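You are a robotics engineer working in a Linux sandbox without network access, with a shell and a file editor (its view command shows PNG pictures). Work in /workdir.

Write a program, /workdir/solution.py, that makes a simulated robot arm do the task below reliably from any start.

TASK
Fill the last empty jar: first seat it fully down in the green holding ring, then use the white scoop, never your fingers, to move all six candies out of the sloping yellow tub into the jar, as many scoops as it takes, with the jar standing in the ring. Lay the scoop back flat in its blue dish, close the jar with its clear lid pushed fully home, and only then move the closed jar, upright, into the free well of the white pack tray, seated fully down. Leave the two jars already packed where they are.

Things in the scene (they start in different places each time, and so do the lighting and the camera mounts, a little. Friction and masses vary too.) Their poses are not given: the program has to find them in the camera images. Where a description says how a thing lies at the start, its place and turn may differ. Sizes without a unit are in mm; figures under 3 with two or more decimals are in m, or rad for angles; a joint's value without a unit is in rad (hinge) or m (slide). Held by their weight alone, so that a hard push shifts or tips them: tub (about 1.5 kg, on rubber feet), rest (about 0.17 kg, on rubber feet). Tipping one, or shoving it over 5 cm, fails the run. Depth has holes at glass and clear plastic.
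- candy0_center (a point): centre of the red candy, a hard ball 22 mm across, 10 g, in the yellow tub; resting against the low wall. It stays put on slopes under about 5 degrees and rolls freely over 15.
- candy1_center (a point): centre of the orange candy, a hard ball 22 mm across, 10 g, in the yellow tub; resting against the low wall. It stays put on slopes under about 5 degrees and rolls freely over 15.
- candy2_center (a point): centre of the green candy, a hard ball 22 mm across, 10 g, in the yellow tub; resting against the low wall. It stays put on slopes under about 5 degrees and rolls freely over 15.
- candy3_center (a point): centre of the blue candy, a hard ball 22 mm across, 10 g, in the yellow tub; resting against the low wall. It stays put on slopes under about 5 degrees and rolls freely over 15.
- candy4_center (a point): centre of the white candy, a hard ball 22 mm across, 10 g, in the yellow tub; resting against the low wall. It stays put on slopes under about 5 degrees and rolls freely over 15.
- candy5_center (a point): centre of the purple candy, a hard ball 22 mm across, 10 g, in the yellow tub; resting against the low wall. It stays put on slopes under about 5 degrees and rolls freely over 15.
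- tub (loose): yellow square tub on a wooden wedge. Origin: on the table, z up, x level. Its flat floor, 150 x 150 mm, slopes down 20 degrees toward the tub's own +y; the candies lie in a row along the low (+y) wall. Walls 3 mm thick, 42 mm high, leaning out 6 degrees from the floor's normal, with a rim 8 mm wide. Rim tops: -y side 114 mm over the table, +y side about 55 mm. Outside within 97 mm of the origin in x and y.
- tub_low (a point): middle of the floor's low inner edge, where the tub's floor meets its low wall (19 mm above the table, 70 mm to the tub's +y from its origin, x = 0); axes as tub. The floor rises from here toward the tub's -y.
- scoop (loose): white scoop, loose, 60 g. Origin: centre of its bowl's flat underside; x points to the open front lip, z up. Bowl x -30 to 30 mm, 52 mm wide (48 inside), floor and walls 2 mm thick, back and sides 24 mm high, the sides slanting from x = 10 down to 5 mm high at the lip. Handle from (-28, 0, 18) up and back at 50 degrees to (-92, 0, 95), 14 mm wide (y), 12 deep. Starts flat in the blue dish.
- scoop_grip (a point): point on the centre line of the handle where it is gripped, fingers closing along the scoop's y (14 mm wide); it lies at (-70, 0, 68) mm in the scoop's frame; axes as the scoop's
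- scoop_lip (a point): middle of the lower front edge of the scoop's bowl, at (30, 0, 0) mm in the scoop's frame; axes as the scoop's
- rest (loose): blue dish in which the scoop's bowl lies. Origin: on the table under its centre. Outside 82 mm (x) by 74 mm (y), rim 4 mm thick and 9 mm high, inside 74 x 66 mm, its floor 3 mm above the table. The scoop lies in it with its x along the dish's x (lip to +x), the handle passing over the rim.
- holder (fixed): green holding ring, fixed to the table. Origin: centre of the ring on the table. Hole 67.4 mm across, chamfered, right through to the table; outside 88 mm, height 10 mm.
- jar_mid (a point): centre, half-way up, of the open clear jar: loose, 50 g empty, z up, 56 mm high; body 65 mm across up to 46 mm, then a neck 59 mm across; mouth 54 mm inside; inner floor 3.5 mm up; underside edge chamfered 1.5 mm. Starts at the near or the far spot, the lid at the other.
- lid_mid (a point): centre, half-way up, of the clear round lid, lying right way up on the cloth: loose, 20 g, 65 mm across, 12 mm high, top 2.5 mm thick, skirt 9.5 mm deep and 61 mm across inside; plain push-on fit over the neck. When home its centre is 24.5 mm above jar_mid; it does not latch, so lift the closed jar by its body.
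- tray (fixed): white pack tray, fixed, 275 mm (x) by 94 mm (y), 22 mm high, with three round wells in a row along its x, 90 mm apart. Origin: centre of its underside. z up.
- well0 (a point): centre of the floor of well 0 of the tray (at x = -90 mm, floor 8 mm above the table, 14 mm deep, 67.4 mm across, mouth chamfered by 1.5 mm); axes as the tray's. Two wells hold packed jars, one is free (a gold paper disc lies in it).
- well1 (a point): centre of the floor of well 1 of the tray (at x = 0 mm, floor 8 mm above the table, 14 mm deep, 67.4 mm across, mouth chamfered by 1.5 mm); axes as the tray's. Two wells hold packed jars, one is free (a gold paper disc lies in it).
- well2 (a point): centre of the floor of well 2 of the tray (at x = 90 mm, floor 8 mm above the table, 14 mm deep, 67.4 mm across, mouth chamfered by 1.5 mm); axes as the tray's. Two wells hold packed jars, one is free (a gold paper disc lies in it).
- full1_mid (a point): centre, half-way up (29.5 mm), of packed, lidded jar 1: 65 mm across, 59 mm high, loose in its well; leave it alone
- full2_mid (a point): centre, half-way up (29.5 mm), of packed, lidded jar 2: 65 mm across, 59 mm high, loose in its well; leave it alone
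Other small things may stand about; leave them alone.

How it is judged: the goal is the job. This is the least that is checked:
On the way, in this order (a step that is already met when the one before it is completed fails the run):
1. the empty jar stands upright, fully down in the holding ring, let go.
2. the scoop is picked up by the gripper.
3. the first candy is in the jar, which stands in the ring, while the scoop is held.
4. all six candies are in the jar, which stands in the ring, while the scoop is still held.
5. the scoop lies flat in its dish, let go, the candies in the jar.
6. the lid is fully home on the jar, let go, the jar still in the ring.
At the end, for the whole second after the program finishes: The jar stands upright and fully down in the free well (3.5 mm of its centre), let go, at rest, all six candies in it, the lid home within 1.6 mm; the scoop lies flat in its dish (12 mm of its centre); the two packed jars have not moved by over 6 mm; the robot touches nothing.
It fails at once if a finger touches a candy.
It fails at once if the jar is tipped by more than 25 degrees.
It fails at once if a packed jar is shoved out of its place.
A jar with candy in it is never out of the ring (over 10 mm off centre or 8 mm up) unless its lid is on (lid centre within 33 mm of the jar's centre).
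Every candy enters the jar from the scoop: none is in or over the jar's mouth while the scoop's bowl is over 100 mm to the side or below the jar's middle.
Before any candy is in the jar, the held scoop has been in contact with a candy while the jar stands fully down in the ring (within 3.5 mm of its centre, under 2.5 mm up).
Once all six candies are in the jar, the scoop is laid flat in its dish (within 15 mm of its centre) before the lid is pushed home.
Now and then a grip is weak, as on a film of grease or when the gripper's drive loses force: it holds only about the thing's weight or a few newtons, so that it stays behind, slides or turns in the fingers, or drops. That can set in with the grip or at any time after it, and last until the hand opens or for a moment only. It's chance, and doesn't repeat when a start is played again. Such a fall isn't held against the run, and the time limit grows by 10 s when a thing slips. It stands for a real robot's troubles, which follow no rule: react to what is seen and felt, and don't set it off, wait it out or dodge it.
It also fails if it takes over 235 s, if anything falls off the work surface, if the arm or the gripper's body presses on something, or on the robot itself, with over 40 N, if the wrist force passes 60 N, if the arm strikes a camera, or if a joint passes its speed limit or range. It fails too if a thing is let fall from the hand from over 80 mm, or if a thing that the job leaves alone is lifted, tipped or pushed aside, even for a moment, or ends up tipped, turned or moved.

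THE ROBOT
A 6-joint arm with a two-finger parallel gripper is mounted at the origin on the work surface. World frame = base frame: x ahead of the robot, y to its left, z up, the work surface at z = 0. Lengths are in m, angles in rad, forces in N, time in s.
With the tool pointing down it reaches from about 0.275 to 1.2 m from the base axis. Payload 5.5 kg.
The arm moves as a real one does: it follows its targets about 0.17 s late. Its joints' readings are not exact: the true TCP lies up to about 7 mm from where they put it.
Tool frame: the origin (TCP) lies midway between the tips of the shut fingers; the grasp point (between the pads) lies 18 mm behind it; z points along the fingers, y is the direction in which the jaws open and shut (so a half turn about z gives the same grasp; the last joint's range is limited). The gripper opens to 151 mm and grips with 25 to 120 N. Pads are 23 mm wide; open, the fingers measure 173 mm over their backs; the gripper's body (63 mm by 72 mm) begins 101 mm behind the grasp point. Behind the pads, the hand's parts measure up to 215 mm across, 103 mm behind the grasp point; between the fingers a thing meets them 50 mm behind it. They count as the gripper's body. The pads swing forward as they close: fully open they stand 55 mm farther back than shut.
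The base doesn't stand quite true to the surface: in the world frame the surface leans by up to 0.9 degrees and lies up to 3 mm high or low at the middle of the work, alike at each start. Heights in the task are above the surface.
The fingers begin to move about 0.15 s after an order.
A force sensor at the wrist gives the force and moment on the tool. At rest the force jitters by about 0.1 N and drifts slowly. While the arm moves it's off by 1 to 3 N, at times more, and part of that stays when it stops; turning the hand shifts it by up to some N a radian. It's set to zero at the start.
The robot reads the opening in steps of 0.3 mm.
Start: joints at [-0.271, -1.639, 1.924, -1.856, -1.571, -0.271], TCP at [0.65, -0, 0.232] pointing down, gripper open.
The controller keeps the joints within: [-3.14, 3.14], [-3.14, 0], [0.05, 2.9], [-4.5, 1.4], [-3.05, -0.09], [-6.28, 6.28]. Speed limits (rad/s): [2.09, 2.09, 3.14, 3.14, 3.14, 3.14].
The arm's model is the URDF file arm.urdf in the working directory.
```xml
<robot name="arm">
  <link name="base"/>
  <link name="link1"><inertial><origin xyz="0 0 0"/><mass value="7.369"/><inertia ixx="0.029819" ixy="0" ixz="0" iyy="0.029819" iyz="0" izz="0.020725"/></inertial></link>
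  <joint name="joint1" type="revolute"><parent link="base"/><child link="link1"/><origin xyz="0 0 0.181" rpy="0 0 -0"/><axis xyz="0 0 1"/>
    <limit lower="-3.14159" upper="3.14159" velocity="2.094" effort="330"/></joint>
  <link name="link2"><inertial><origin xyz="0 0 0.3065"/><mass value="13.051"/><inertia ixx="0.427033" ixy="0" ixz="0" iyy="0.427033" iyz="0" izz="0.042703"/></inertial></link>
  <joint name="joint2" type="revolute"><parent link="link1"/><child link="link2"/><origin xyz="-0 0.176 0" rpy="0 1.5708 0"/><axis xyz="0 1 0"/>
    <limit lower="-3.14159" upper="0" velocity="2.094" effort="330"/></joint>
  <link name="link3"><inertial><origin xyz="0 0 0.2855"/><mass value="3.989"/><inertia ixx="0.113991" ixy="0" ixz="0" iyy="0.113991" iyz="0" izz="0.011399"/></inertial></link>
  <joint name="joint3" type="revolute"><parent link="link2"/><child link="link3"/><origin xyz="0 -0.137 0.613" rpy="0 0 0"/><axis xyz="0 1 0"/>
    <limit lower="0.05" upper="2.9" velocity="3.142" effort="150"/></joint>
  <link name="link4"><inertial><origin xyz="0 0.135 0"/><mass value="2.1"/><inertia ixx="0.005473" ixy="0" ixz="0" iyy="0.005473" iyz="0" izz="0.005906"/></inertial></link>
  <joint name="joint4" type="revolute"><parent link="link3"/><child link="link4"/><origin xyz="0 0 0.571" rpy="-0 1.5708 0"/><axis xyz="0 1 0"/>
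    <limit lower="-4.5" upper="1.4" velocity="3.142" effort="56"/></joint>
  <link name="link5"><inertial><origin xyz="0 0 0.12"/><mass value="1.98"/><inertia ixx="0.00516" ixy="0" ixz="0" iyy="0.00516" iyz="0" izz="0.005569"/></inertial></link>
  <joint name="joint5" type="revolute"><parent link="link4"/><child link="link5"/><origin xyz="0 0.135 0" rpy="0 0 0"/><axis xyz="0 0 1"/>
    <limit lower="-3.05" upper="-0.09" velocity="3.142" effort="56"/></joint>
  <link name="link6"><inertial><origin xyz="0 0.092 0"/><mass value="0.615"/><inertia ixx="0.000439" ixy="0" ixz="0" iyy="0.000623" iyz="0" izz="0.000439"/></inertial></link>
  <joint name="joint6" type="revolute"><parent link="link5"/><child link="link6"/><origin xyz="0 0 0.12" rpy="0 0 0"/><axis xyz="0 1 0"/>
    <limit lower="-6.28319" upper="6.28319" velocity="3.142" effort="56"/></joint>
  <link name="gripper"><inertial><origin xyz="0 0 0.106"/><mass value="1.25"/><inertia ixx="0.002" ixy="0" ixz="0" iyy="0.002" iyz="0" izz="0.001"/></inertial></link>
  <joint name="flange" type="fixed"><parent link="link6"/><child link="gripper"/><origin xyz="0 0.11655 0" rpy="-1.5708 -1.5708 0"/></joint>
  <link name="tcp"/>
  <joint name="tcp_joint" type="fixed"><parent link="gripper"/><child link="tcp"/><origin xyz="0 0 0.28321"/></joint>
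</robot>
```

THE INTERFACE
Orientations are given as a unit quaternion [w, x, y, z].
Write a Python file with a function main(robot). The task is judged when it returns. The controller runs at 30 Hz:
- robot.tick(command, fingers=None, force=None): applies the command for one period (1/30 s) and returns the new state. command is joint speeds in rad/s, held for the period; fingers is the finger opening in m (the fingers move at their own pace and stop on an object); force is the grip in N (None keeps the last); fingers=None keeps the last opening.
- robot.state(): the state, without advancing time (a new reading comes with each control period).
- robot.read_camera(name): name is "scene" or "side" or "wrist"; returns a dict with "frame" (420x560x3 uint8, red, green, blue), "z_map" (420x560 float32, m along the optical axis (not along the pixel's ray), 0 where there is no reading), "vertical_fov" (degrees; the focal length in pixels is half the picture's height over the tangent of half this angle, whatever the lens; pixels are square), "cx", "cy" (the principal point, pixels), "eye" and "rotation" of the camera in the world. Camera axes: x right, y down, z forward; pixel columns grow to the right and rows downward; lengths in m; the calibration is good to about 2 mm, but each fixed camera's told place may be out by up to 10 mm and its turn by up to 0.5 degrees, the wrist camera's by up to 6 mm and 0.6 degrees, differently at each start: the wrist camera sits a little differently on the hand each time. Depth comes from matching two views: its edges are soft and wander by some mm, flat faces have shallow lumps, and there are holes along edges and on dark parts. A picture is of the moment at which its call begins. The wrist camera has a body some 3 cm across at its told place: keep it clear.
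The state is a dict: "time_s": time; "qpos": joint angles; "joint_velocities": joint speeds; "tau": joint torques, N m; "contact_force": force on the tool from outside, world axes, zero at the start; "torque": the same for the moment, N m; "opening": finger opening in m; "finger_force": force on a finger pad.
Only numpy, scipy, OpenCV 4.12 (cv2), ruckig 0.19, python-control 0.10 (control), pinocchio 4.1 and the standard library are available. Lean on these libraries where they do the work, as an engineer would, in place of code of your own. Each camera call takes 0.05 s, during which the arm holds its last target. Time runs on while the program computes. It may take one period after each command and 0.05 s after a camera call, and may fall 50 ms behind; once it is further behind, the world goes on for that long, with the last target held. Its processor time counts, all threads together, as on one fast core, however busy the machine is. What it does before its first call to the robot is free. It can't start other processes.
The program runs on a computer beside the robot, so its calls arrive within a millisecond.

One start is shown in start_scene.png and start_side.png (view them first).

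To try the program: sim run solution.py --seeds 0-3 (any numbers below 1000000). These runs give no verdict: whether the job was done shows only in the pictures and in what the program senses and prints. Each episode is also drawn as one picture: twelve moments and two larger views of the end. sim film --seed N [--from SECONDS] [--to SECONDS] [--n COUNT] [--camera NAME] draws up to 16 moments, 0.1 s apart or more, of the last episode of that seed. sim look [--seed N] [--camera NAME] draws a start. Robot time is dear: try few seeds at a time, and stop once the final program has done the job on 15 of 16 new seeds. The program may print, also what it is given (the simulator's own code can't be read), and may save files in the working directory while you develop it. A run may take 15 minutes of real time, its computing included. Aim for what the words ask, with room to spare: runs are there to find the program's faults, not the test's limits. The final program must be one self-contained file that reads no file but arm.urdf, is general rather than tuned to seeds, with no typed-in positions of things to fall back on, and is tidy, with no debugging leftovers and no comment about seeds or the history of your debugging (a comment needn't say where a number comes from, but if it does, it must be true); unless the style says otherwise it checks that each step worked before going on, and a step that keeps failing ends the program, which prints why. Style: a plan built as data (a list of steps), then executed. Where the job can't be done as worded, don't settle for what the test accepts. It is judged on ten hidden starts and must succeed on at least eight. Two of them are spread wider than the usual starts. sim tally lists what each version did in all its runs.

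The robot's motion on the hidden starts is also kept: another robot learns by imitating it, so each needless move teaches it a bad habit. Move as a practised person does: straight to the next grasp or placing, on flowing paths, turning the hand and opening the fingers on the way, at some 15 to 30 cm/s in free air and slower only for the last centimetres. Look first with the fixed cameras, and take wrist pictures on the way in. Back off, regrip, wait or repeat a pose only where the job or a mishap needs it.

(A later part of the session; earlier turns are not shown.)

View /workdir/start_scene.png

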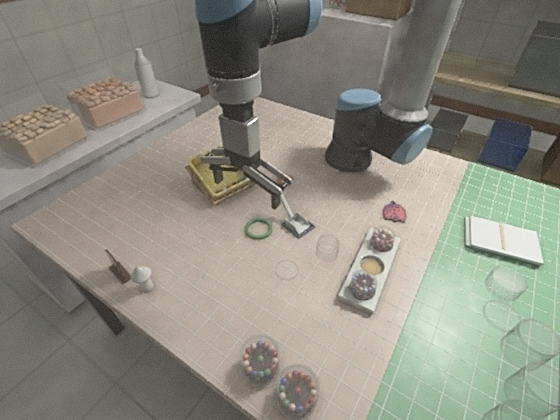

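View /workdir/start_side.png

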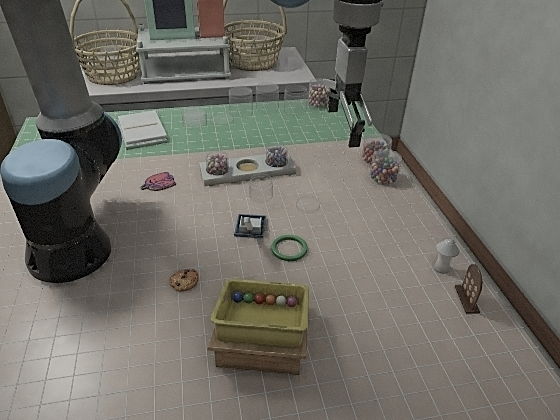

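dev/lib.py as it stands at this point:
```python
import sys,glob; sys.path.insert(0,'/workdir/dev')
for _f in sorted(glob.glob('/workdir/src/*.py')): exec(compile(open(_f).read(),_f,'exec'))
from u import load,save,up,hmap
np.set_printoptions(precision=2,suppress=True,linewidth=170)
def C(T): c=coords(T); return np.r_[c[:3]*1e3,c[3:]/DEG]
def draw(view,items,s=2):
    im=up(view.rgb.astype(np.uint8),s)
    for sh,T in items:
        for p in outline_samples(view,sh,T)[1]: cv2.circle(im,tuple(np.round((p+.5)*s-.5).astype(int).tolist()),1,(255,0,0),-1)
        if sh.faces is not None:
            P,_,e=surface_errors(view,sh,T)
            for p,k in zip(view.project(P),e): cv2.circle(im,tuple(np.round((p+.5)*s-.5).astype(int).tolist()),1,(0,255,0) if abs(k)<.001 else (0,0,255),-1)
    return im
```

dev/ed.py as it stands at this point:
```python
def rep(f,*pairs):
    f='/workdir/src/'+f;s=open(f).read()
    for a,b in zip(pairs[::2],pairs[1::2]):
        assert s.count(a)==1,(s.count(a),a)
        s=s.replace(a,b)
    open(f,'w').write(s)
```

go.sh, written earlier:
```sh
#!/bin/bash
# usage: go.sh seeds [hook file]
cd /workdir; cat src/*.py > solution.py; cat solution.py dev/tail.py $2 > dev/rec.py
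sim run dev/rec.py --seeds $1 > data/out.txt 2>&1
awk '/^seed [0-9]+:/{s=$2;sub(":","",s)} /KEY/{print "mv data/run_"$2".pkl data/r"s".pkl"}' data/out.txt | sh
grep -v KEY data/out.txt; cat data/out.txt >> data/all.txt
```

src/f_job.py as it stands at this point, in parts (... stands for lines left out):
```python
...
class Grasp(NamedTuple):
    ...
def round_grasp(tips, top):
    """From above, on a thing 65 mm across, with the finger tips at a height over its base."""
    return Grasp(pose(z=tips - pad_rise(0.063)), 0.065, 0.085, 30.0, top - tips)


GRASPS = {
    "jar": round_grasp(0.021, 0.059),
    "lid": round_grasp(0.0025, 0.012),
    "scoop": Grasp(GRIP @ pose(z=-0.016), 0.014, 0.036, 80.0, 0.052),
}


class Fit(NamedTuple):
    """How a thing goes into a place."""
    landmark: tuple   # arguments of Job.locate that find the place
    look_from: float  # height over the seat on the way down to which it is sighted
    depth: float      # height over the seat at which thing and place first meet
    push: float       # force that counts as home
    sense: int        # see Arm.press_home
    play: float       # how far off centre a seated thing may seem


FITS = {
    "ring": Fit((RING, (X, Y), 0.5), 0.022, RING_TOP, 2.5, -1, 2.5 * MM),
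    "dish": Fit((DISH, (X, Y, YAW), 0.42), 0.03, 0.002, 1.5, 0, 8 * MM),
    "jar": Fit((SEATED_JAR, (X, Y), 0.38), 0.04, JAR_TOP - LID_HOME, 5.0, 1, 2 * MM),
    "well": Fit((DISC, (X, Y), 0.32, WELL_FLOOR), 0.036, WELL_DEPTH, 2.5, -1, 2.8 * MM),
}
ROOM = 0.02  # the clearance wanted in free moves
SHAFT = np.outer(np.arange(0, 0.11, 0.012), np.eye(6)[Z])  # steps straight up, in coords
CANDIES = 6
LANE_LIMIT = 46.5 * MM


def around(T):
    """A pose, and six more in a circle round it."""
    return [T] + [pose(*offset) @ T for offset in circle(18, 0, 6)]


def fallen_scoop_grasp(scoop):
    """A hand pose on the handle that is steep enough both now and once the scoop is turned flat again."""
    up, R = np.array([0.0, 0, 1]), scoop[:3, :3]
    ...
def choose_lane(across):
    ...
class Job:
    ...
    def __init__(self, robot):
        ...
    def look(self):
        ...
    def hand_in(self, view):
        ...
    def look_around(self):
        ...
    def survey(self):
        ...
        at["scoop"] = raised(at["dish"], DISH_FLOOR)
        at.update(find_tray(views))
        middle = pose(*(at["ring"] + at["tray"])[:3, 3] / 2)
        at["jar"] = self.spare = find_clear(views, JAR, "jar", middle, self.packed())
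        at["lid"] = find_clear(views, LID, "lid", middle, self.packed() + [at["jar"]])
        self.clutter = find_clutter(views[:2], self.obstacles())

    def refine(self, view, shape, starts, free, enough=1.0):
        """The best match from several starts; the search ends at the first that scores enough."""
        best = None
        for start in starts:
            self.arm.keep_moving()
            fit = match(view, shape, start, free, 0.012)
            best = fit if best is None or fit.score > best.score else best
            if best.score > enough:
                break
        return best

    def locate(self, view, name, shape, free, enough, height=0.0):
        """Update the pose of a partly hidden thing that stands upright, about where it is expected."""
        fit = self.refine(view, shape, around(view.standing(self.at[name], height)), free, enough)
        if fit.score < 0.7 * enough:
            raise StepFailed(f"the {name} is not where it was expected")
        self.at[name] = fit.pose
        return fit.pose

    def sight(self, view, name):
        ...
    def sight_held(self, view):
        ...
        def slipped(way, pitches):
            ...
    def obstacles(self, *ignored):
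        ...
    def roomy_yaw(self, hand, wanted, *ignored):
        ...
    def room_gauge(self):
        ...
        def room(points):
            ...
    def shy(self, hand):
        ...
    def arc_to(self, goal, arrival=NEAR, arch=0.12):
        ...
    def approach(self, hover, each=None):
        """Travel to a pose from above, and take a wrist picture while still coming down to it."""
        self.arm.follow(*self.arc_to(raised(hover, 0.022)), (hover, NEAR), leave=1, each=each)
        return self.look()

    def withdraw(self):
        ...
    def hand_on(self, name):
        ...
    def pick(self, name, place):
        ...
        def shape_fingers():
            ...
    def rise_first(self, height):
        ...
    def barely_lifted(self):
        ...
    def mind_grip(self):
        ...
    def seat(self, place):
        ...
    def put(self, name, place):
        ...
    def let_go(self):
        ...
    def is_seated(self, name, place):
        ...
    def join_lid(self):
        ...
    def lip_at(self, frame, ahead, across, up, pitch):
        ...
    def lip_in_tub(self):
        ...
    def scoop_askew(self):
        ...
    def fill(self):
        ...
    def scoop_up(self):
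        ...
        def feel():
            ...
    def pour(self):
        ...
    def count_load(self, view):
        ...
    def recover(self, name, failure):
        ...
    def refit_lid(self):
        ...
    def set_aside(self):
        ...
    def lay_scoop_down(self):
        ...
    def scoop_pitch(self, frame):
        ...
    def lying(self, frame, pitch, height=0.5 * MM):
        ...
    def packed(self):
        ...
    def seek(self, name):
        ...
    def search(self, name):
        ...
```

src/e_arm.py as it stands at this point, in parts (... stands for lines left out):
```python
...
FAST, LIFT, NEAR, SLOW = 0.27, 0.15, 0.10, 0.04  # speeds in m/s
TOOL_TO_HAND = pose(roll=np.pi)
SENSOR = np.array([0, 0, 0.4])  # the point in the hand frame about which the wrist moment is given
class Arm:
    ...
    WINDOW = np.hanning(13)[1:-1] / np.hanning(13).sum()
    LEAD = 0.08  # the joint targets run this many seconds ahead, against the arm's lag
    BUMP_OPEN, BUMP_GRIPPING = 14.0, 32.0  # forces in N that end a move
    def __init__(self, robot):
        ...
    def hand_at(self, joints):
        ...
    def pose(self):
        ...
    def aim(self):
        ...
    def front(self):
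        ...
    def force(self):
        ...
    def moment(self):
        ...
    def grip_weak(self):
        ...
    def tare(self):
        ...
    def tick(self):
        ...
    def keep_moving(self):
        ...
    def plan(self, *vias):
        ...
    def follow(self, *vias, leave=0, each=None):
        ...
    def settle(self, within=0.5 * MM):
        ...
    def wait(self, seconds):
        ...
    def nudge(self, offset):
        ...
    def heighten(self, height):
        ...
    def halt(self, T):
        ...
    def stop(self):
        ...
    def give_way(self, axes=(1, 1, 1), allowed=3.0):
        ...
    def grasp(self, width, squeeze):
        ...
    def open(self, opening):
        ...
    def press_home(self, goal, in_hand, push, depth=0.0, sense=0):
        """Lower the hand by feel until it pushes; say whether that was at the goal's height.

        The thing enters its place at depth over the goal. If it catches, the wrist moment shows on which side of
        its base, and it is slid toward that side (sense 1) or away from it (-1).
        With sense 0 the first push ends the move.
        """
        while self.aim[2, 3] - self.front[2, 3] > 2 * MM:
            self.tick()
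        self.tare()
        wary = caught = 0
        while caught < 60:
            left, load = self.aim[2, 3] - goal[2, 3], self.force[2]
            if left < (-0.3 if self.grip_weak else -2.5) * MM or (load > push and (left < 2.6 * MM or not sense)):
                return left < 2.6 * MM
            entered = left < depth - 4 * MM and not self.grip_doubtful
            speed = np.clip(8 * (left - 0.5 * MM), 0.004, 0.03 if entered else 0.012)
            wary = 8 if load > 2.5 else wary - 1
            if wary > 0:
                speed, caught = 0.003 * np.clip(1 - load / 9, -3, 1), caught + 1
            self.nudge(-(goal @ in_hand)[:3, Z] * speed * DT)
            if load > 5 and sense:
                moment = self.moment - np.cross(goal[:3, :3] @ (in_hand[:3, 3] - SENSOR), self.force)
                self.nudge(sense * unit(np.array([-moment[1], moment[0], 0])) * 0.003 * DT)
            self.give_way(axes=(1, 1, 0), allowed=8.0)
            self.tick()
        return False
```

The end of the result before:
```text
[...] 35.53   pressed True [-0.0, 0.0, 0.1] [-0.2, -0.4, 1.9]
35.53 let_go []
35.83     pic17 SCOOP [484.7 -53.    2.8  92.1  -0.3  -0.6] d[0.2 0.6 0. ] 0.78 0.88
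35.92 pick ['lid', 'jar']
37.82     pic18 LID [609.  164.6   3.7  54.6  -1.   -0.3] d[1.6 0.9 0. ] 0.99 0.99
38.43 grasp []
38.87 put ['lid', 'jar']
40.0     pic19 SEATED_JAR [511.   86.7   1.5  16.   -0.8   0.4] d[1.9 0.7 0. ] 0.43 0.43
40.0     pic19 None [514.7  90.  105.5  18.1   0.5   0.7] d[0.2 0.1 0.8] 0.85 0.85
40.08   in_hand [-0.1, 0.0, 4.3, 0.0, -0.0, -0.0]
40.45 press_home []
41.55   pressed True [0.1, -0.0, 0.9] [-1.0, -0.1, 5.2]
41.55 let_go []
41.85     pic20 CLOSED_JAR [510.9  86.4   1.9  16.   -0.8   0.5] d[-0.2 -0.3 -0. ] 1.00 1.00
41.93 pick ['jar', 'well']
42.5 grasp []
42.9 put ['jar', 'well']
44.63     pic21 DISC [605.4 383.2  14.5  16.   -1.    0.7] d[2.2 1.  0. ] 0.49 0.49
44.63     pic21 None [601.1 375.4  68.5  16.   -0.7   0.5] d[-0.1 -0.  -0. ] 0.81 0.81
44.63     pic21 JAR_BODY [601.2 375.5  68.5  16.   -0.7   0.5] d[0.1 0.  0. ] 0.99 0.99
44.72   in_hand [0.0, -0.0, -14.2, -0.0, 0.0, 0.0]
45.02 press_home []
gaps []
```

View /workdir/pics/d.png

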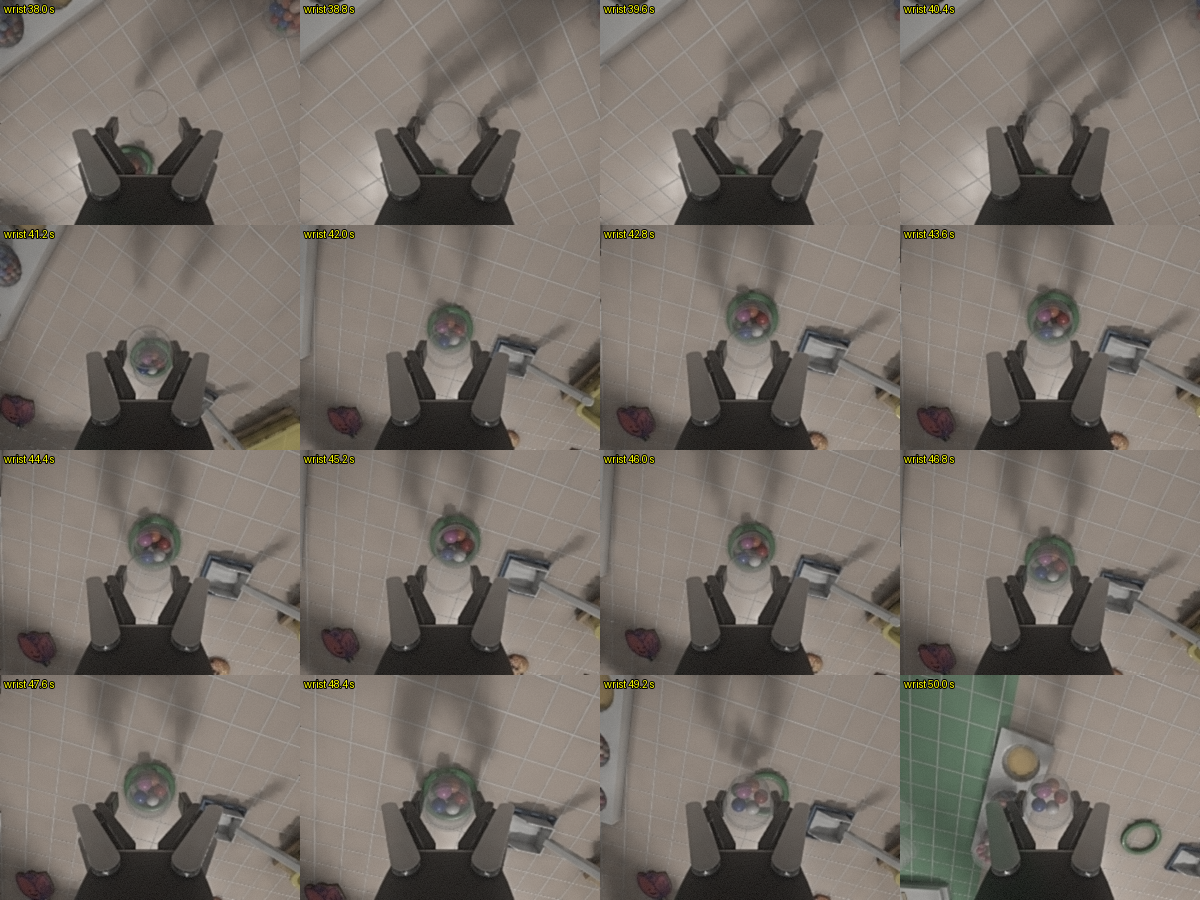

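```bash
cd /workdir; python3 dev/rep.py 405 0 8 | cut -c1-140; cat > dev/t27.py <<'E'
from lib import *
m=pin.buildModelFromUrdf('arm.urdf');d=m.createData()
def fk(q):pin.framesForwardKinematics(m,d,np.array(q));return d.oMf[m.getFrameId('tcp')].homogeneous@TOOL_TO_HAND
ims=[]
for s in (405,104,110,114,116,117,130,131,200,201,202,203,300,301):
    L,P,EV=load(f'data/r{s}.pkl');t=np.array([l['time_s'] for l in L]);o=''
    for i,p in enumerate(P[3:],3):
        for nm in('RING','SEATED_JAR','DISC'):
            fs=[f for f in p.get('fits',[]) if f[0]==nm]
            if not fs:continue
            f=max(fs,key=lambda f:f[3]);k=abs(t-p['t']).argmin();H=fk(L[k]['qpos']);v=C(inv(fk(L[k-1]['qpos']))@H)*30
            after=P[i+1]['fits'][0][2];k2=abs(t-P[i+1]['t']).argmin()
            o+=f' | {nm[:3]} v{v[[0,1,3]].round()} off{C(inv(f[2])@H)[:2].round()} err{C(inv(f[2])@after)[:2].round(1)} dq1 {(L[k2]["qpos"][0]-L[k]["qpos"][0])*1e3:.0f}'
            if s in(405,110) and nm!='DISC':ims.append(draw(View(p,p['camera']),[(globals()[nm],f[2])],3)[300:900,570:1110])
    print(s,o)
save('b',np.hstack(ims))
E
python3 dev/t27.py
```

View /workdir/pics/b.png

View /workdir/pics/a.png

```text
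0 pick ['jar', 'ring']
2.63     pic3 JAR [440.3 253.9   2.9  23.2  -0.6   0.4] d[2.1 1.8 0. ] 1.00 1.00
3.45 grasp []
3.85 put ['jar', 'ring']
5.08     pic4 RING [510.8  83.1   1.7  58.1  -0.6  -0.2] d[ 2.9 -1.9  0. ] 0.90 0.90
5.08     pic4 None [505.9  92.4  45.9  56.7  -1.4   0.1] d[0.5 0.7 0.6] 0.99 0.99
5.08     pic4 JAR_BODY [505.8  92.2  45.2  56.7  -0.6   0.1] d[0.2 0.3 0. ] 1.00 1.00
5.2   in_hand [0.6, -0.0, -14.2, 0.0, 0.0, -0.0]
5.4 press_home []
7.63   pressed True [1.0, 1.8, 0.3] [0.6, 0.4, 2.5]
7.63 let_go []
7.93 pick ['scoop', 'dish']
7.93     pic5 JAR [509.9  84.3   2.   58.1  -0.6  -0.2] d[ 0.1 -0.6 -0. ] 1.00 1.00
gaps []
405  | RIN v[-63. -93.  21.] off[5. 9.] err[0.5 1.4] dq1 -18 | SEA v[-99. -35. -32.] off[6. 3.] err[-0.2 -0.3] dq1 -15 | DIS v[63. 95.  0.] off[-5. -6.] err[-0.1 -0.4] dq1 1
104  | RIN v[-60. -88.  10.] off[6. 6.] err[ 0.1 -0.1] dq1 -9 | SEA v[ -75. -107.  -23.] off[3. 7.] err[-0.  -0.1] dq1 -15 | DIS v[56. 91.  0.] off[-4. -6.] err[ 0.1 -0. ] dq1 7
110  | RIN v[-108.  -45.   16.] off[7. 2.] err[ 0.  -0.5] dq1 -19 | SEA v[-112.  -56.  -27.] off[8. 5.] err[-0.4 -0.4] dq1 -22 | DIS v[68. 85.  0.] off[-5. -5.] err[ 0.2 -0.4] dq1 3
114  | RIN v[-66. -85.   6.] off[5. 6.] err[ 0.3 -0.3] dq1 -21 | SEA v[-86. -80. -19.] off[6. 4.] err[ 0.3 -0.5] dq1 -15 | DIS v[-14.  32.  -0.] off[ 0. -2.] err[ 0.5 -0.4] dq1 -5
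116  | RIN v[-72. -93.  15.] off[5. 7.] err[ 0.2 -0.5] dq1 -10 | SEA v[  55. -106.  -13.] off[-4.  5.] err[ 0.3 -0.3] dq1 -5 | DIS v[ -0. 112.   0.] off[ -1. -10.] err[-0.1 -0.4] dq1 9
117  | RIN v[-66.  90.  22.] off[ 3. -5.] err[ 0.1 -0.3] dq1 -0 | SEA v[ -17. -121.  -23.] off[1. 7.] err[ 0.  -0.3] dq1 -18 | DIS v[-10.  42.   0.] off[ 2. -1.] err[ 0.1 -0.4] dq1 -6
130  | RIN v[-80. -67.   5.] off[5. 4.] err[ 0.1 -0.4] dq1 -12 | SEA v[-83. -73. -16.] off[4. 4.] err[ 0.1 -0.3] dq1 -14 | DIS v[51. 84.  0.] off[-4. -7.] err[ 0.  -0.4] dq1 4
131  | RIN v[  29. -113.   11.] off[-1.  8.] err[ 0.2 -0.1] dq1 -6 | SEA v[ -43. -129.  -13.] off[2. 8.] err[ 0.1 -0.2] dq1 -14 | DIS v[  2. 117.   0.] off[ -0. -10.] err[ 0.2 -0.2] dq1 10
200  | RIN v[-50. -83.   6.] off[3. 6.] err[ 0.3 -0.6] dq1 -9 | SEA v[ -54. -119.  -18.] off[3. 6.] err[ 0.3 -0.5] dq1 -13 | DIS v[ 39. 109.   0.] off[ -4. -10.] err[-0.1 -0.6] dq1 8
201  | RIN v[ -25. -111.   18.] off[3. 6.] err[-0.  -0.2] dq1 -8 | SEA v[  13. -114.  -15.] off[-2.  8.] err[-0.1 -0.2] dq1 -10 | DIS v[-11.  98.   0.] off[-0. -5.] err[-0.2 -0.2] dq1 2
202  | RIN v[-46. -97.  22.] off[2. 5.] err[ 0.1 -0.6] dq1 -8 | SEA v[-51. -98. -19.] off[4. 7.] err[-0.  -0.5] dq1 -12 | DIS v[ -2. 101.   0.] off[-2. -4.] err[-0.2 -0.6] dq1 -2
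203  | RIN v[   7. -118.   34.] off[1. 7.] err[ 0.1 -0.1] dq1 -8 | SEA v[-114.   -8.  -22.] off[6. 0.] err[-0.1 -0.1] dq1 -12 | DIS v[-14. 100.   0.] off[ 2. -6.] err[ 0.4 -0.1] dq1 4
300  | RIN v[ -31. -101.    8.] off[3. 5.] err[ 0.2 -0.1] dq1 -9 | SEA v[ -62. -101.  -18.] off[3. 6.] err[ 0.  -0.2] dq1 -15 | DIS v[  6. 114.   0.] off[-0. -9.] err[ 0.1 -0.1] dq1 9
301  | RIN v[-1.  7.  0.] off[-10.  -7.] err[ 0.  -0.1] dq1 22 | SEA v[-22. -49.  -3.] off[-9. -9.] err[-0.1 -0.2] dq1 20 | DIS v[ 6. 28. -1.] off[-0. -1.] err[-0.2 -0.1] dq1 -6
```

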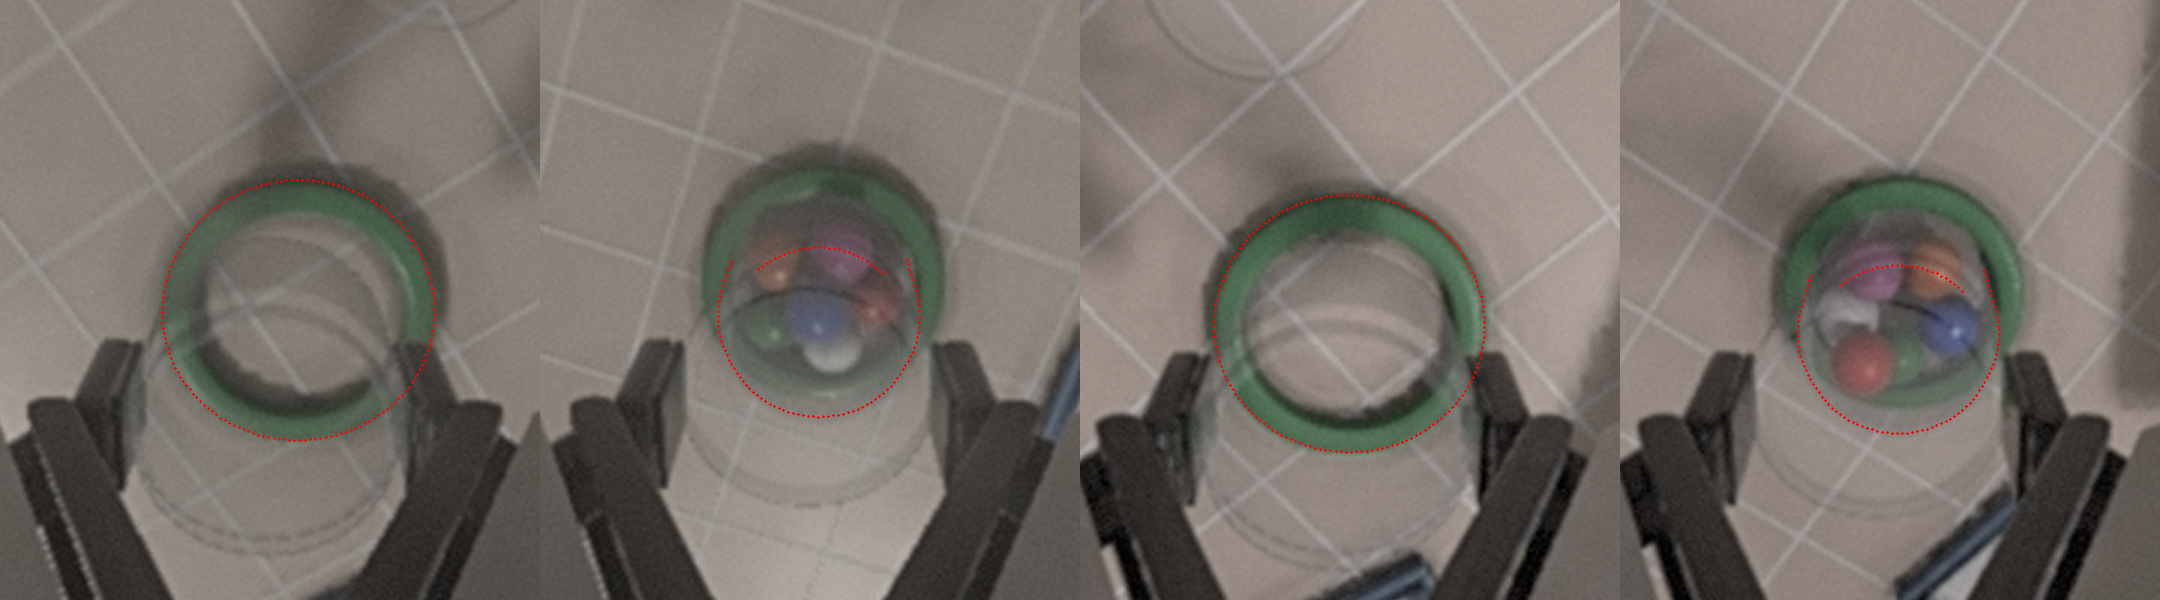

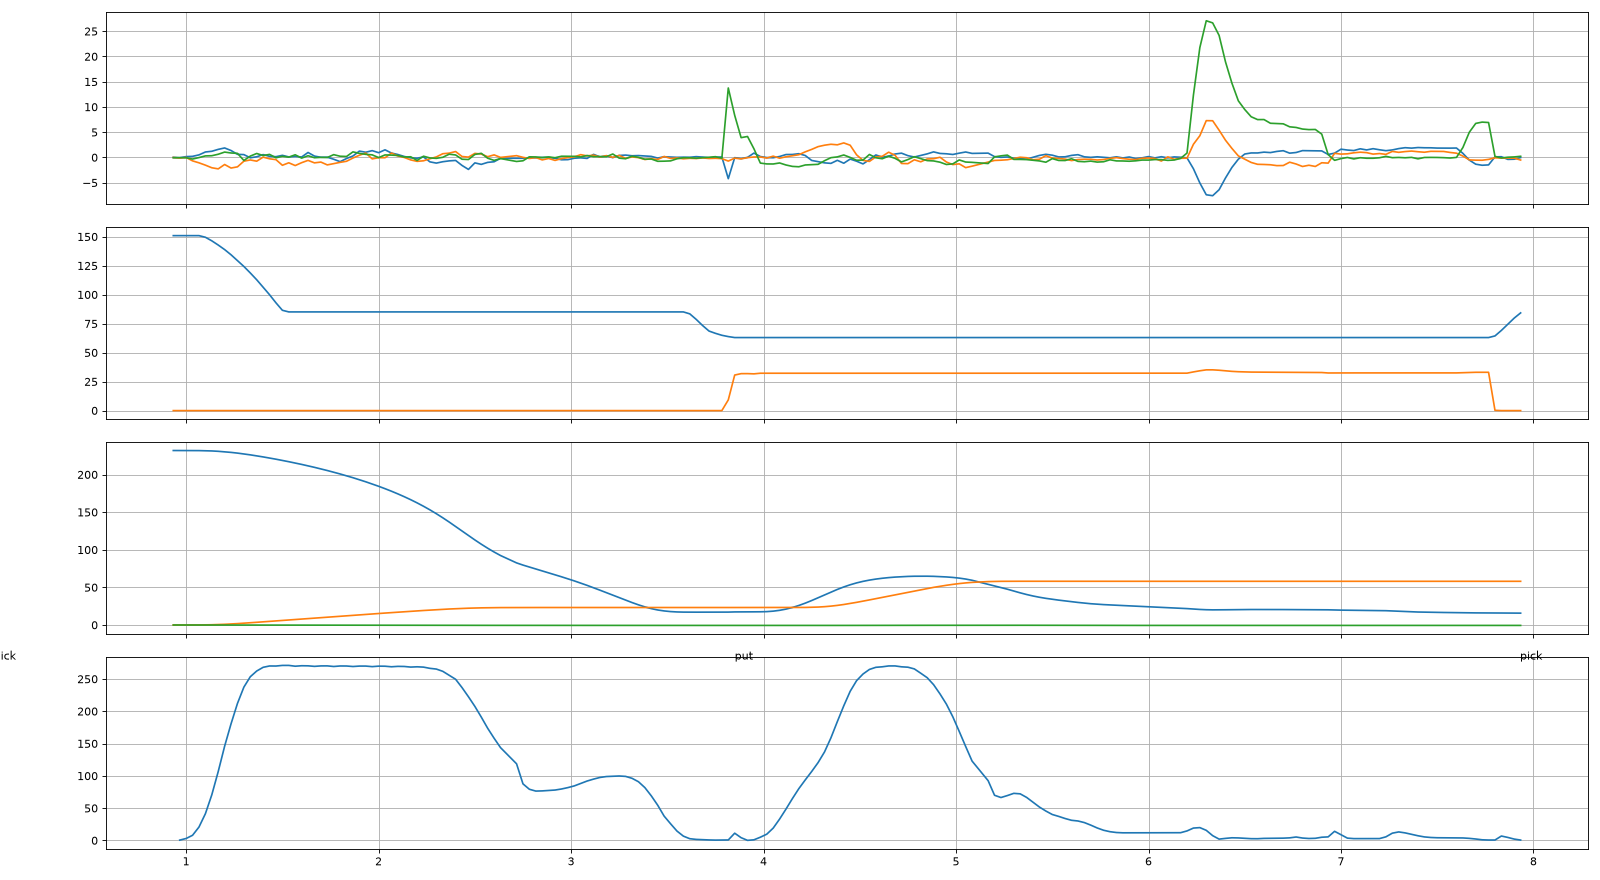

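```bash
cd /workdir; cat > dev/t28.py <<'E'
from lib import *
m=pin.buildModelFromUrdf('arm.urdf');d=m.createData()
def fk(q):pin.framesForwardKinematics(m,d,np.array(q));return d.oMf[m.getFrameId('tcp')].homogeneous@TOOL_TO_HAND
for s in (405,104,200,301):
    L,P,EV=load(f'data/r{s}.pkl');t=np.array([l['time_s'] for l in L])
    M=inv(fk(L[0]['qpos']))@told_camera(P[2])
    print(s,[round(float(np.linalg.norm(C(inv(fk(L[abs(t-p['t']).argmin()]['qpos']))@told_camera(p)@inv(M))[:3])),2) for p in P[3:]])
L,P,EV=load('data/r405.pkl');R0=[f for f in P[4]['fits'] if f[0]=='RING'][0][2]
for l in L:
    if 4.95<l['time_s']<7.9:print(round(l['time_s'],3),C(inv(R0)@fk(l['qpos'])),np.array(l['contact_force']).round(1),round(l['opening']*1e3,1)) if l['time_s']<5.3 or round(l['time_s']*30)%3==0 else 0
for i in (4,5):
    v=View(P[i],P[i]['camera'])
    for fr in ((X,Y),(X,Y,Z)):
        f=match(v,RING,v.standing(R0),fr);print(i,C(inv(R0)@f.pose),f.outline)
E
python3 dev/t28.py
```

```text
405 [0.0, 0.0, 0.0, 0.0, 0.0, 0.0, 0.0, 0.0, 0.0, 0.0, 0.0, 0.0, 0.0, 0.0, 0.0, 0.0, 0.0, 0.0, 0.0, 0.0]
104 [0.0, 0.0, 0.0, 0.0, 0.0, 0.0, 0.0, 0.0, 0.0, 0.0, 0.0, 0.0, 0.0, 0.0, 0.0, 0.0, 0.0, 0.0, 0.0, 0.0]
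200 [0.0, 0.0, 0.0, 0.0, 0.0, 0.0, 0.0, 0.0, 0.0, 0.0, 0.0, 0.0, 0.01, 0.01, 0.0, 0.0, 0.0, 0.01, 0.0, 0.01]
301 [0.0, 0.0, 0.0, 0.0, 0.0, 0.0, 0.0, 0.0, 0.0, 0.0, 0.0, 0.0, 0.0, 0.0, 0.0, 0.0, 0.0, 0.0, 0.0, 0.0, 0.0]
4.983 [13.1  20.24 61.47 -4.08  0.2  -0.19] [ 0.6 -1.4 -1.3] 63.0
5.017 [ 9.82 15.75 60.58 -3.03  0.2  -0.21] [ 0.8 -1.3 -0.5] 63.0
5.05 [ 7.05 11.96 59.35 -2.14  0.2  -0.23] [ 1.1 -2.  -0.9] 63.0
5.083 [ 4.83  8.92 57.74 -1.44  0.21 -0.24] [ 0.8 -1.7 -1. ] 63.0
5.167 [ 1.42  4.56 52.37 -0.38  0.22 -0.24] [ 0.9 -0.9 -1.2] 63.0
5.2 [ 0.69  3.77 50.3  -0.15  0.22 -0.23] [ 0.2 -0.6  0.1] 63.0
5.233 [ 0.29  3.24 48.19 -0.02  0.22 -0.24] [ 0.  -0.5  0.3] 63.0
5.267 [ 0.11  2.98 45.89  0.04  0.22 -0.24] [ 0.1 -0.5  0.5] 63.0
5.3 [ 0.06  2.93 43.46  0.06  0.21 -0.24] [-0.1 -0.2 -0.4] 63.0
5.4 [-0.11  2.7  36.87  0.04  0.18 -0.17] [ 0.  -0.5 -0.6] 63.0
5.5 [-0.4   1.38 32.51  0.02  0.09 -0.07] [ 0.4 -0.1 -0.2] 63.0
5.6 [-0.63  0.27 29.3   0.    0.02 -0.01] [ 0.4 -0.6 -0.3] 63.0
5.7 [-0.69  0.08 26.59 -0.    0.01  0.01] [ 0.  -0.4 -0.7] 63.0
5.8 [-0.68  0.09 24.97 -0.    0.    0.01] [-0.1 -0.2 -0.5] 63.0
5.9 [-0.65  0.06 23.77 -0.    0.    0.01] [ 0.1 -0.4 -0.8] 63.0
6.0 [-0.64  0.06 22.59 -0.    0.    0.01] [ 0.2 -0.1 -0.5] 63.0
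6.1 [-0.64  0.06 21.39 -0.    0.    0.01] [-0.1  0.1 -0.6] 63.0
6.2 [-0.62  0.03 20.1  -0.    0.    0.  ] [-0.1 -0.1  0.9] 63.0
6.3 [-0.02 -0.71 18.59  0.01 -0.06 -0.08] [-7.4  7.3 27.1] 63.0
6.4 [ 0.2  -0.63 18.53  0.01 -0.07 -0.1 ] [-4.1  3.4 18.9] 63.0
6.5 [ 0.09 -0.44 18.84  0.01 -0.04 -0.11] [ 0.7 -0.3  9.5] 63.0
6.6 [ 0.09 -0.17 18.89 -0.   -0.03 -0.11] [ 1.  -1.4  7.5] 63.0
6.7 [ 0.15  0.16 18.82 -0.   -0.02 -0.1 ] [ 1.3 -1.6  6.7] 63.0
6.8 [ 0.2   0.57 18.68 -0.   -0.02 -0.09] [ 1.3 -1.8  5.6] 63.0
6.9 [ 0.26  0.92 18.55 -0.   -0.02 -0.08] [ 1.3 -1.1  4.6] 63.0
7.0 [ 0.28  1.73 18.07 -0.   -0.02 -0.02] [ 1.6  0.7 -0.2] 63.0
7.1 [ 0.33  1.83 17.79  0.   -0.02 -0.02] [ 1.7  1.  -0.1] 63.0
7.2 [ 0.34  1.84 17.5   0.   -0.02 -0.02] [ 1.5  0.8 -0.1] 63.0
7.3 [ 0.36  1.81 16.49  0.   -0.02 -0.02] [ 1.8  1.  -0. ] 63.0
7.4 [ 0.36  1.83 15.55  0.   -0.02 -0.02] [ 2.   1.1 -0.3] 63.0
7.5 [ 0.37  1.81 15.07  0.   -0.02 -0.02] [ 1.9  1.2 -0. ] 63.0
7.6 [ 0.37  1.8  14.67  0.   -0.02 -0.02] [1.9 0.8 0. ] 63.0
7.7 [ 0.31  1.71 14.39  0.   -0.02 -0.03] [-1.3 -0.5  6.7] 63.0
7.8 [ 0.33  1.67 14.37  0.   -0.02 -0.03] [ 0.1 -0.1  0.2] 64.4
4 [-0.  0. -0.  0. -0. -0.] 0.9
4 [ 0.1   0.01  0.31  0.   -0.   -0.  ] 0.9
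5 [ 0.59  0.83  0.26  0.   -0.   -0.01] 0.8875
5 [ 1.12  0.86  1.69  0.   -0.   -0.01] 0.9
```

```bash
cd /workdir; cat > dev/t28.py <<'E'
from lib import *
m=pin.buildModelFromUrdf('arm.urdf');d=m.createData()
def fk(q):pin.framesForwardKinematics(m,d,np.array(q));return d.oMf[m.getFrameId('tcp')].homogeneous@TOOL_TO_HAND
for s in (405,104,110,114,116,117,130,131,200,201,202,203,300,301,10,11,12,13):
    L,P,EV=load(f'data/r{s}.pkl');t=np.array([l['time_s'] for l in L]);R0=[f for f in P[4]['fits'] if f[0]=='RING'][0][2]
    k=abs(t-P[4]['t']).argmin();vel=C(inv(fk(L[k-1]['qpos']))@fk(L[k]['qpos']))*30
    v=View(P[5],P[5]['camera']);f=match(v,RING,v.standing(R0),(X,Y));J=P[5]['fits'][0][2]
    o=f'{s} v{vel[:2].round()} ring5-ring4 {C(inv(R0)@f.pose)[:2].round(1)} jar-ring5 {C(inv(f.pose)@J)[:2].round(1)}'
    for i,p in enumerate(P):
        fs=[x for x in p.get('fits',[]) if x[0]=='SEATED_JAR']
        if fs:
            v=View(p,p['camera']);T=max(fs,key=lambda x:x[3])[2];r=match(v,RING,fs[0][1],(X,Y),.012)
            g=[match(v,SEATED_JAR,r.pose,(X,Y),re) for re in(.012,.003)]
            ms=[match(v,SEATED_JAR,a,(X,Y),.012) for a in around(fs[0][1])]
            o+=f' | ring {r.outline:.2f} {C(inv(T)@r.pose)[:2].round(1)} fromring '+' '.join(f'{x.outline:.2f} {apart(x.pose,T)*1e3:.1f}' for x in g)+' false %.2f'%max([x.outline for x in ms if apart(x.pose,T)>.003]+[0])
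    print(o)
E
python3 dev/t28.py
```

```text
405 v[-63. -93.] ring5-ring4 [0.6 0.8] jar-ring5 [-0.1  0.6] | ring 0.66 [-2.5 -1.5] fromring 0.43 0.0 0.43 0.0 false 0.30
104 v[-60. -88.] ring5-ring4 [ 0.1 -0.3] jar-ring5 [-0.   0.2] | ring 0.69 [-1.2 -1.8] fromring 0.50 0.0 0.50 0.0 false 0.28
110 v[-108.  -45.] ring5-ring4 [-0.2  0.1] jar-ring5 [ 0.2 -0.6] | ring 0.81 [-1.1 -1.3] fromring 0.38 0.1 0.37 0.0 false 0.32
114 v[-66. -85.] ring5-ring4 [-0.5  0. ] jar-ring5 [ 0.8 -0.3] | ring 0.89 [-0.5 -1.5] fromring 0.44 0.0 0.44 0.0 false 0.25
116 v[-72. -93.] ring5-ring4 [0.5 0.6] jar-ring5 [-0.2 -1.1] | ring 0.90 [-0.7 -2.4] fromring 0.55 0.0 0.55 0.0 false 0.28
117 v[-66.  90.] ring5-ring4 [0.1 0.3] jar-ring5 [-0.  -0.6] | ring 0.80 [-0.7 -0.9] fromring 0.53 0.0 0.53 0.0 false 0.25
130 v[-80. -67.] ring5-ring4 [-0.2 -0.2] jar-ring5 [ 0.3 -0.2] | ring 0.92 [-1.7 -1.2] fromring 0.52 0.0 0.52 0.0 false 0.29
131 v[  29. -113.] ring5-ring4 [-0.7  1.2] jar-ring5 [ 0.8 -1.2] | ring 0.70 [-3.2 -1.9] fromring 0.52 0.0 0.52 0.0 false 0.27
200 v[-50. -83.] ring5-ring4 [0.3 0.5] jar-ring5 [-0.  -1.1] | ring 0.89 [-2.1 -1.4] fromring 0.49 0.0 0.49 0.0 false 0.30
201 v[ -25. -111.] ring5-ring4 [-0.  -0.2] jar-ring5 [-0. -0.] | ring 0.93 [-1.6 -1.1] fromring 0.54 0.0 0.54 0.0 false 0.22
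202 v[-46. -97.] ring5-ring4 [ 0.  -0.2] jar-ring5 [ 0.  -0.3] | ring 0.94 [-1.7 -1.9] fromring 0.50 0.0 0.50 0.0 false 0.27
203 v[   7. -118.] ring5-ring4 [-0.1  0.5] jar-ring5 [ 0.2 -0.6] | ring 0.84 [-3.  -0.8] fromring 0.42 0.0 0.42 0.0 false 0.29
300 v[ -31. -101.] ring5-ring4 [-0.1 -0.1] jar-ring5 [ 0.3 -0.1] | ring 0.62 [-1.9 -1.2] fromring 0.50 0.0 0.50 0.0 false 0.31
301 v[-1.  7.] ring5-ring4 [-0.1  0. ] jar-ring5 [ 0.1 -0.1] | ring 0.42 [-0.9 -1.3] fromring 0.50 0.0 0.50 0.0 false 0.23
10 v[ -13. -106.] ring5-ring4 [-0.2 -0.2] jar-ring5 [0.2 0.1] | ring 0.92 [-1.5 -1.3] fromring 0.51 0.0 0.51 0.0 false 0.29
11 v[-9.  1.] ring5-ring4 [-0.9 -0.3] jar-ring5 [ 0.8 -0.1] | ring 0.79 [-2.4 -1.8] fromring 0.49 0.0 0.49 0.0 false 0.28
12 v[-0.  6.] ring5-ring4 [-0.3  0.4] jar-ring5 [ 0.1 -0.5] | ring 0.73 [-2.3  0.1] fromring 0.52 0.0 0.52 0.0 false 0.25
13 v[  8. 108.] ring5-ring4 [ 0.1 -0.1] jar-ring5 [-0.1 -0.3] | ring 0.86 [-2. -1.] fromring 0.56 0.0 0.56 0.0 false 0.30
```

```bash
cd /workdir/dev && python3 - <<'E'
from ed import rep
rep('f_job.py','''def around(T):
    """A pose, and six more in a circle round it."""
    return [T] + [pose(*offset) @ T for offset in circle(18, 0, 6)]''','''def around(T, radius=0.018):
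    """A pose, and six more in a circle round it."""
    return [T] + [pose(*offset) @ T for offset in circle(radius / MM, 0, 6)]''',
'def refine(self, view, shape, starts, free, enough=1.0):','def refine(self, view, shape, starts, free, enough=1.0, reach=0.012):',
'match(view, shape, start, free, 0.012)','match(view, shape, start, free, reach)',
'''enough, height=0.0):
        """Update the pose of a partly hidden thing that stands upright, about where it is expected."""
        fit = self.refine(view, shape, around(view.standing(self.at[name], height)), free, enough)
''','''enough, height=0.0, doubt=0.018):
        """Update the pose of a partly hidden thing that stands upright, about doubt or less from where expected."""
        starts = around(view.standing(self.at[name], height), doubt)
        fit = self.refine(view, shape, starts, free, enough, doubt * 2 / 3)
''',
'(SEATED_JAR, (X, Y), 0.38)','(SEATED_JAR, (X, Y), 0.35, 0.0, 0.005)',
'''while still coming down to it."""
        self.arm.follow(*self.arc_to(raised(hover, 0.022)), (hover, NEAR), leave=1, each=each)''','''on the way down, once the sideways blur is gone."""
        self.arm.follow(*self.arc_to(raised(hover, 0.025)), (hover, 0.075), leave=1, each=each)''')
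rep('e_arm.py','left < depth - 4 * MM','left < depth - 6.5 * MM')
E
cd ..; cat > dev/t29.py <<'E'
from lib import *
import types
rng=np.random.default_rng(0)
for s in (405,104,110,114,116,117,130,131,200,201,202,203,300,301,10,11,12,13):
    L,P,EV=load(f'data/r{s}.pkl');o=str(s)
    for nm,pl,sd in(('SEATED_JAR','jar',.005),('DISH','dish',.009),('DISC','well',.012)):
      for p in P[3:]:
        fs=[x for x in p.get('fits',[]) if x[0]==nm]
        if fs:
            v=View(p,p['camera']);b=max(fs,key=lambda x:x[3]);T=b[2];j=Job.__new__(Job);j.arm=types.SimpleNamespace(keep_moving=lambda:0);E_=[]
            for off in circle(sd/MM,0,12):
                j.at={pl:pose(*off)@T}
                try:E_.append(apart(j.locate(v,pl,*FITS[pl].landmark),T)*1e3)
                except StepFailed:E_.append(99)
            ms=[match(v,globals()[nm],a,b[5],.012) for a in around(T)]
            o+=f' | {pl} prior {apart(fs[0][1],T)*1e3:.1f} worst {max(E_):.1f} n>1:{sum(e>1 for e in E_)} true {b[3]:.2f} false {max([x.outline for x in ms if apart(x.pose,T)>.003]+[0]):.2f}'
    print(o)
E
python3 dev/t29.py
```

```text
405 | jar prior 2.0 worst 0.0 n>1:0 true 0.43 false 0.29 | dish prior 4.3 worst 0.1 n>1:0 true 0.66 false 0.00 | well prior 2.4 worst 0.0 n>1:0 true 0.49 false 0.00
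104 | jar prior 4.2 worst 0.0 n>1:0 true 0.50 false 0.30 | dish prior 6.5 worst 0.0 n>1:0 true 0.63 false 0.00 | well prior 1.9 worst 0.0 n>1:0 true 0.47 false 0.00
110 | jar prior 1.4 worst 0.1 n>1:0 true 0.37 false 0.32 | dish prior 3.5 worst 0.0 n>1:0 true 0.55 false 0.00 | well prior 2.3 worst 0.0 n>1:0 true 0.51 false 0.00
114 | jar prior 1.7 worst 0.0 n>1:0 true 0.44 false 0.28 | dish prior 3.0 worst 0.0 n>1:0 true 0.61 false 0.00 | well prior 2.7 worst 0.1 n>1:0 true 0.44 false 0.00
116 | jar prior 1.7 worst 0.0 n>1:0 true 0.55 false 0.30 | dish prior 6.0 worst 0.0 n>1:0 true 0.56 false 0.00 | well prior 4.1 worst 0.0 n>1:0 true 0.42 false 0.00
117 | jar prior 2.1 worst 0.0 n>1:0 true 0.53 false 0.26 | dish prior 0.9 worst 0.0 n>1:0 true 0.89 false 0.00 | well prior 0.9 worst 0.0 n>1:0 true 0.37 false 0.00
130 | jar prior 2.3 worst 0.0 n>1:0 true 0.52 false 0.28 | dish prior 4.9 worst 2.3 n>1:6 true 0.59 false 0.21 | well prior 3.1 worst 0.0 n>1:0 true 0.49 false 0.00
131 | jar prior 3.2 worst 0.0 n>1:0 true 0.52 false 0.30 | dish prior 0.8 worst 0.0 n>1:0 true 0.69 false 0.00 | well prior 3.2 worst 0.0 n>1:0 true 0.43 false 0.00
200 | jar prior 3.3 worst 0.0 n>1:0 true 0.49 false 0.29 | dish prior 4.3 worst 0.0 n>1:0 true 0.55 false 0.00 | well prior 4.3 worst 0.0 n>1:0 true 0.49 false 0.00
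201 | jar prior 2.1 worst 0.0 n>1:0 true 0.54 false 0.23 | dish prior 0.5 worst 0.0 n>1:0 true 0.69 false 0.00 | well prior 1.8 worst 0.0 n>1:0 true 0.41 false 0.00
202 | jar prior 0.4 worst 0.0 n>1:0 true 0.50 false 0.27 | dish prior 3.9 worst 3.1 n>1:4 true 0.59 false 0.52 | well prior 3.6 worst 0.0 n>1:0 true 0.46 false 0.00
203 | jar prior 3.1 worst 0.0 n>1:0 true 0.42 false 0.29 | dish prior 3.3 worst 0.0 n>1:0 true 0.61 false 0.00 | well prior 0.5 worst 0.0 n>1:0 true 0.39 false 0.00
300 | jar prior 2.4 worst 0.0 n>1:0 true 0.50 false 0.31 | dish prior 0.5 worst 0.0 n>1:0 true 0.59 false 0.00 | well prior 2.3 worst 0.0 n>1:0 true 0.45 false 0.00
301 | jar prior 1.9 worst 0.0 n>1:0 true 0.50 false 0.18 | dish prior 0.9 worst 0.0 n>1:0 true 0.44 false 0.00 | well prior 1.7 worst 0.0 n>1:0 true 0.41 false 0.00
10 | jar prior 2.6 worst 0.0 n>1:0 true 0.51 false 0.29 | dish prior 0.8 worst 0.0 n>1:0 true 0.72 false 0.00 | well prior 0.6 worst 0.0 n>1:0 true 0.40 false 0.00
11 | jar prior 1.7 worst 0.0 n>1:0 true 0.49 false 0.29 | dish prior 3.2 worst 0.0 n>1:0 true 0.55 false 0.00 | well prior 2.7 worst 0.0 n>1:0 true 0.50 false 0.00
12 | jar prior 2.3 worst 0.0 n>1:0 true 0.52 false 0.25 | dish prior 1.5 worst 0.0 n>1:0 true 0.78 false 0.00 | well prior 3.1 worst 0.0 n>1:0 true 0.44 false 0.00
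13 | jar prior 1.1 worst 0.0 n>1:0 true 0.56 false 0.30 | dish prior 4.4 worst 0.0 n>1:0 true 0.63 false 0.00 | well prior 3.2 worst 0.0 n>1:0 true 0.45 false 0.00
```

```bash
cd /workdir; dev/go.sh 405,131; python3 dev/sum.py 405 131; sed -i 's/for s in (405,104.*/for s in (405,131):/' dev/t28.py; python3 dev/t28.py; python3 -m pyflakes solution.py; awk 'length>120' solution.py; md5sum solution.py
```

```text
seed 405: ran (48.83 s, 0.38 s of it while the program computed)
  peaks (forces smoothed over 0.04 s; joint_speed as a share of its limit): {'wrist_N': 8.45, 'joint_speed': 0.64}
  printed:
    The jar is filled, closed and packed.
seed 131: ran (47.73 s, 0.5 s of it while the program computed)
  peaks (forces smoothed over 0.04 s; joint_speed as a share of its limit): {'wrist_N': 7.85, 'joint_speed': 0.31}
  printed:
    close the jar: the grip on the lid is weak
    The jar is filled, closed and packed.
seed 131 drawn, picture: /workdir/pics/film_106_131.png
seed 405 drawn, picture: /workdir/pics/film_106_405.png
2 run
== seed 405 T 47.5 Fmax 19 at 42.5 weak [] gaps []
  press [(1.4, [0.0, -0.0, 0.4]), (0.8, [0.0, 0.0, -0.0]), (1.2, [0.1, -0.1, 1.0]), (1.6, [-0.1, -0.0, 0.1])]
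  pitch [0.0, 0.3, 0.2, 1.0, 0.8, 1.4, 1.4, 2.0, -0.0, 0.0] x [0.5, 0.1, -0.1]
   JAR:[99,100] None:[99,98,92,93,83,83] JAR_BODY:[100,100] RING:[91] SCOOP:[89,82,73,79,74,86,77,80,84] TUB:[82,84,83] JAR_IN_RING:[100,84,84] DISH:[78] LID:[99] SEATED_JAR:[50] CLOSED_JAR:[100,85] DISC:[42]
== seed 131 T 46.4 Fmax 18 at 41.1 weak [] gaps []
  press [(1.3, [0.0, 0.0, 0.5]), (0.8, [0.0, 0.1, -0.0]), (1.4, [0.1, -0.1, 0.2]), (1.5, [-0.1, 0.0, 0.3])]
  pitch [0.0, -0.1, -0.3, 0.4, 0.3, 1.0, 1.1, 1.3, -0.0, 0.0] x [0.1, 0.3, 0.1]
   JAR:[100,99] None:[97,98,93,91,82,81] JAR_BODY:[100,97] RING:[94] SCOOP:[85,83,74,85,73,83,77,76,88] TUB:[82,82,82] JAR_IN_RING:[78,75,100] DISH:[71] LID:[100,100] SEATED_JAR:[52] CLOSED_JAR:[100,85] DISC:[38]
405 v[-23. -30.] ring5-ring4 [-0.   0.1] jar-ring5 [ 0.1 -0.6] | ring 0.66 [-2.2 -0.9] fromring 0.50 0.0 0.50 0.0 false 0.29
131 v[  5. -22.] ring5-ring4 [-0.4  0.3] jar-ring5 [ 0.7 -0.4] | ring 0.70 [-2.5 -1.1] fromring 0.52 0.0 0.52 0.0 false 0.26
6e4356e64a4785ee885445ca2551fb09  solution.py
```

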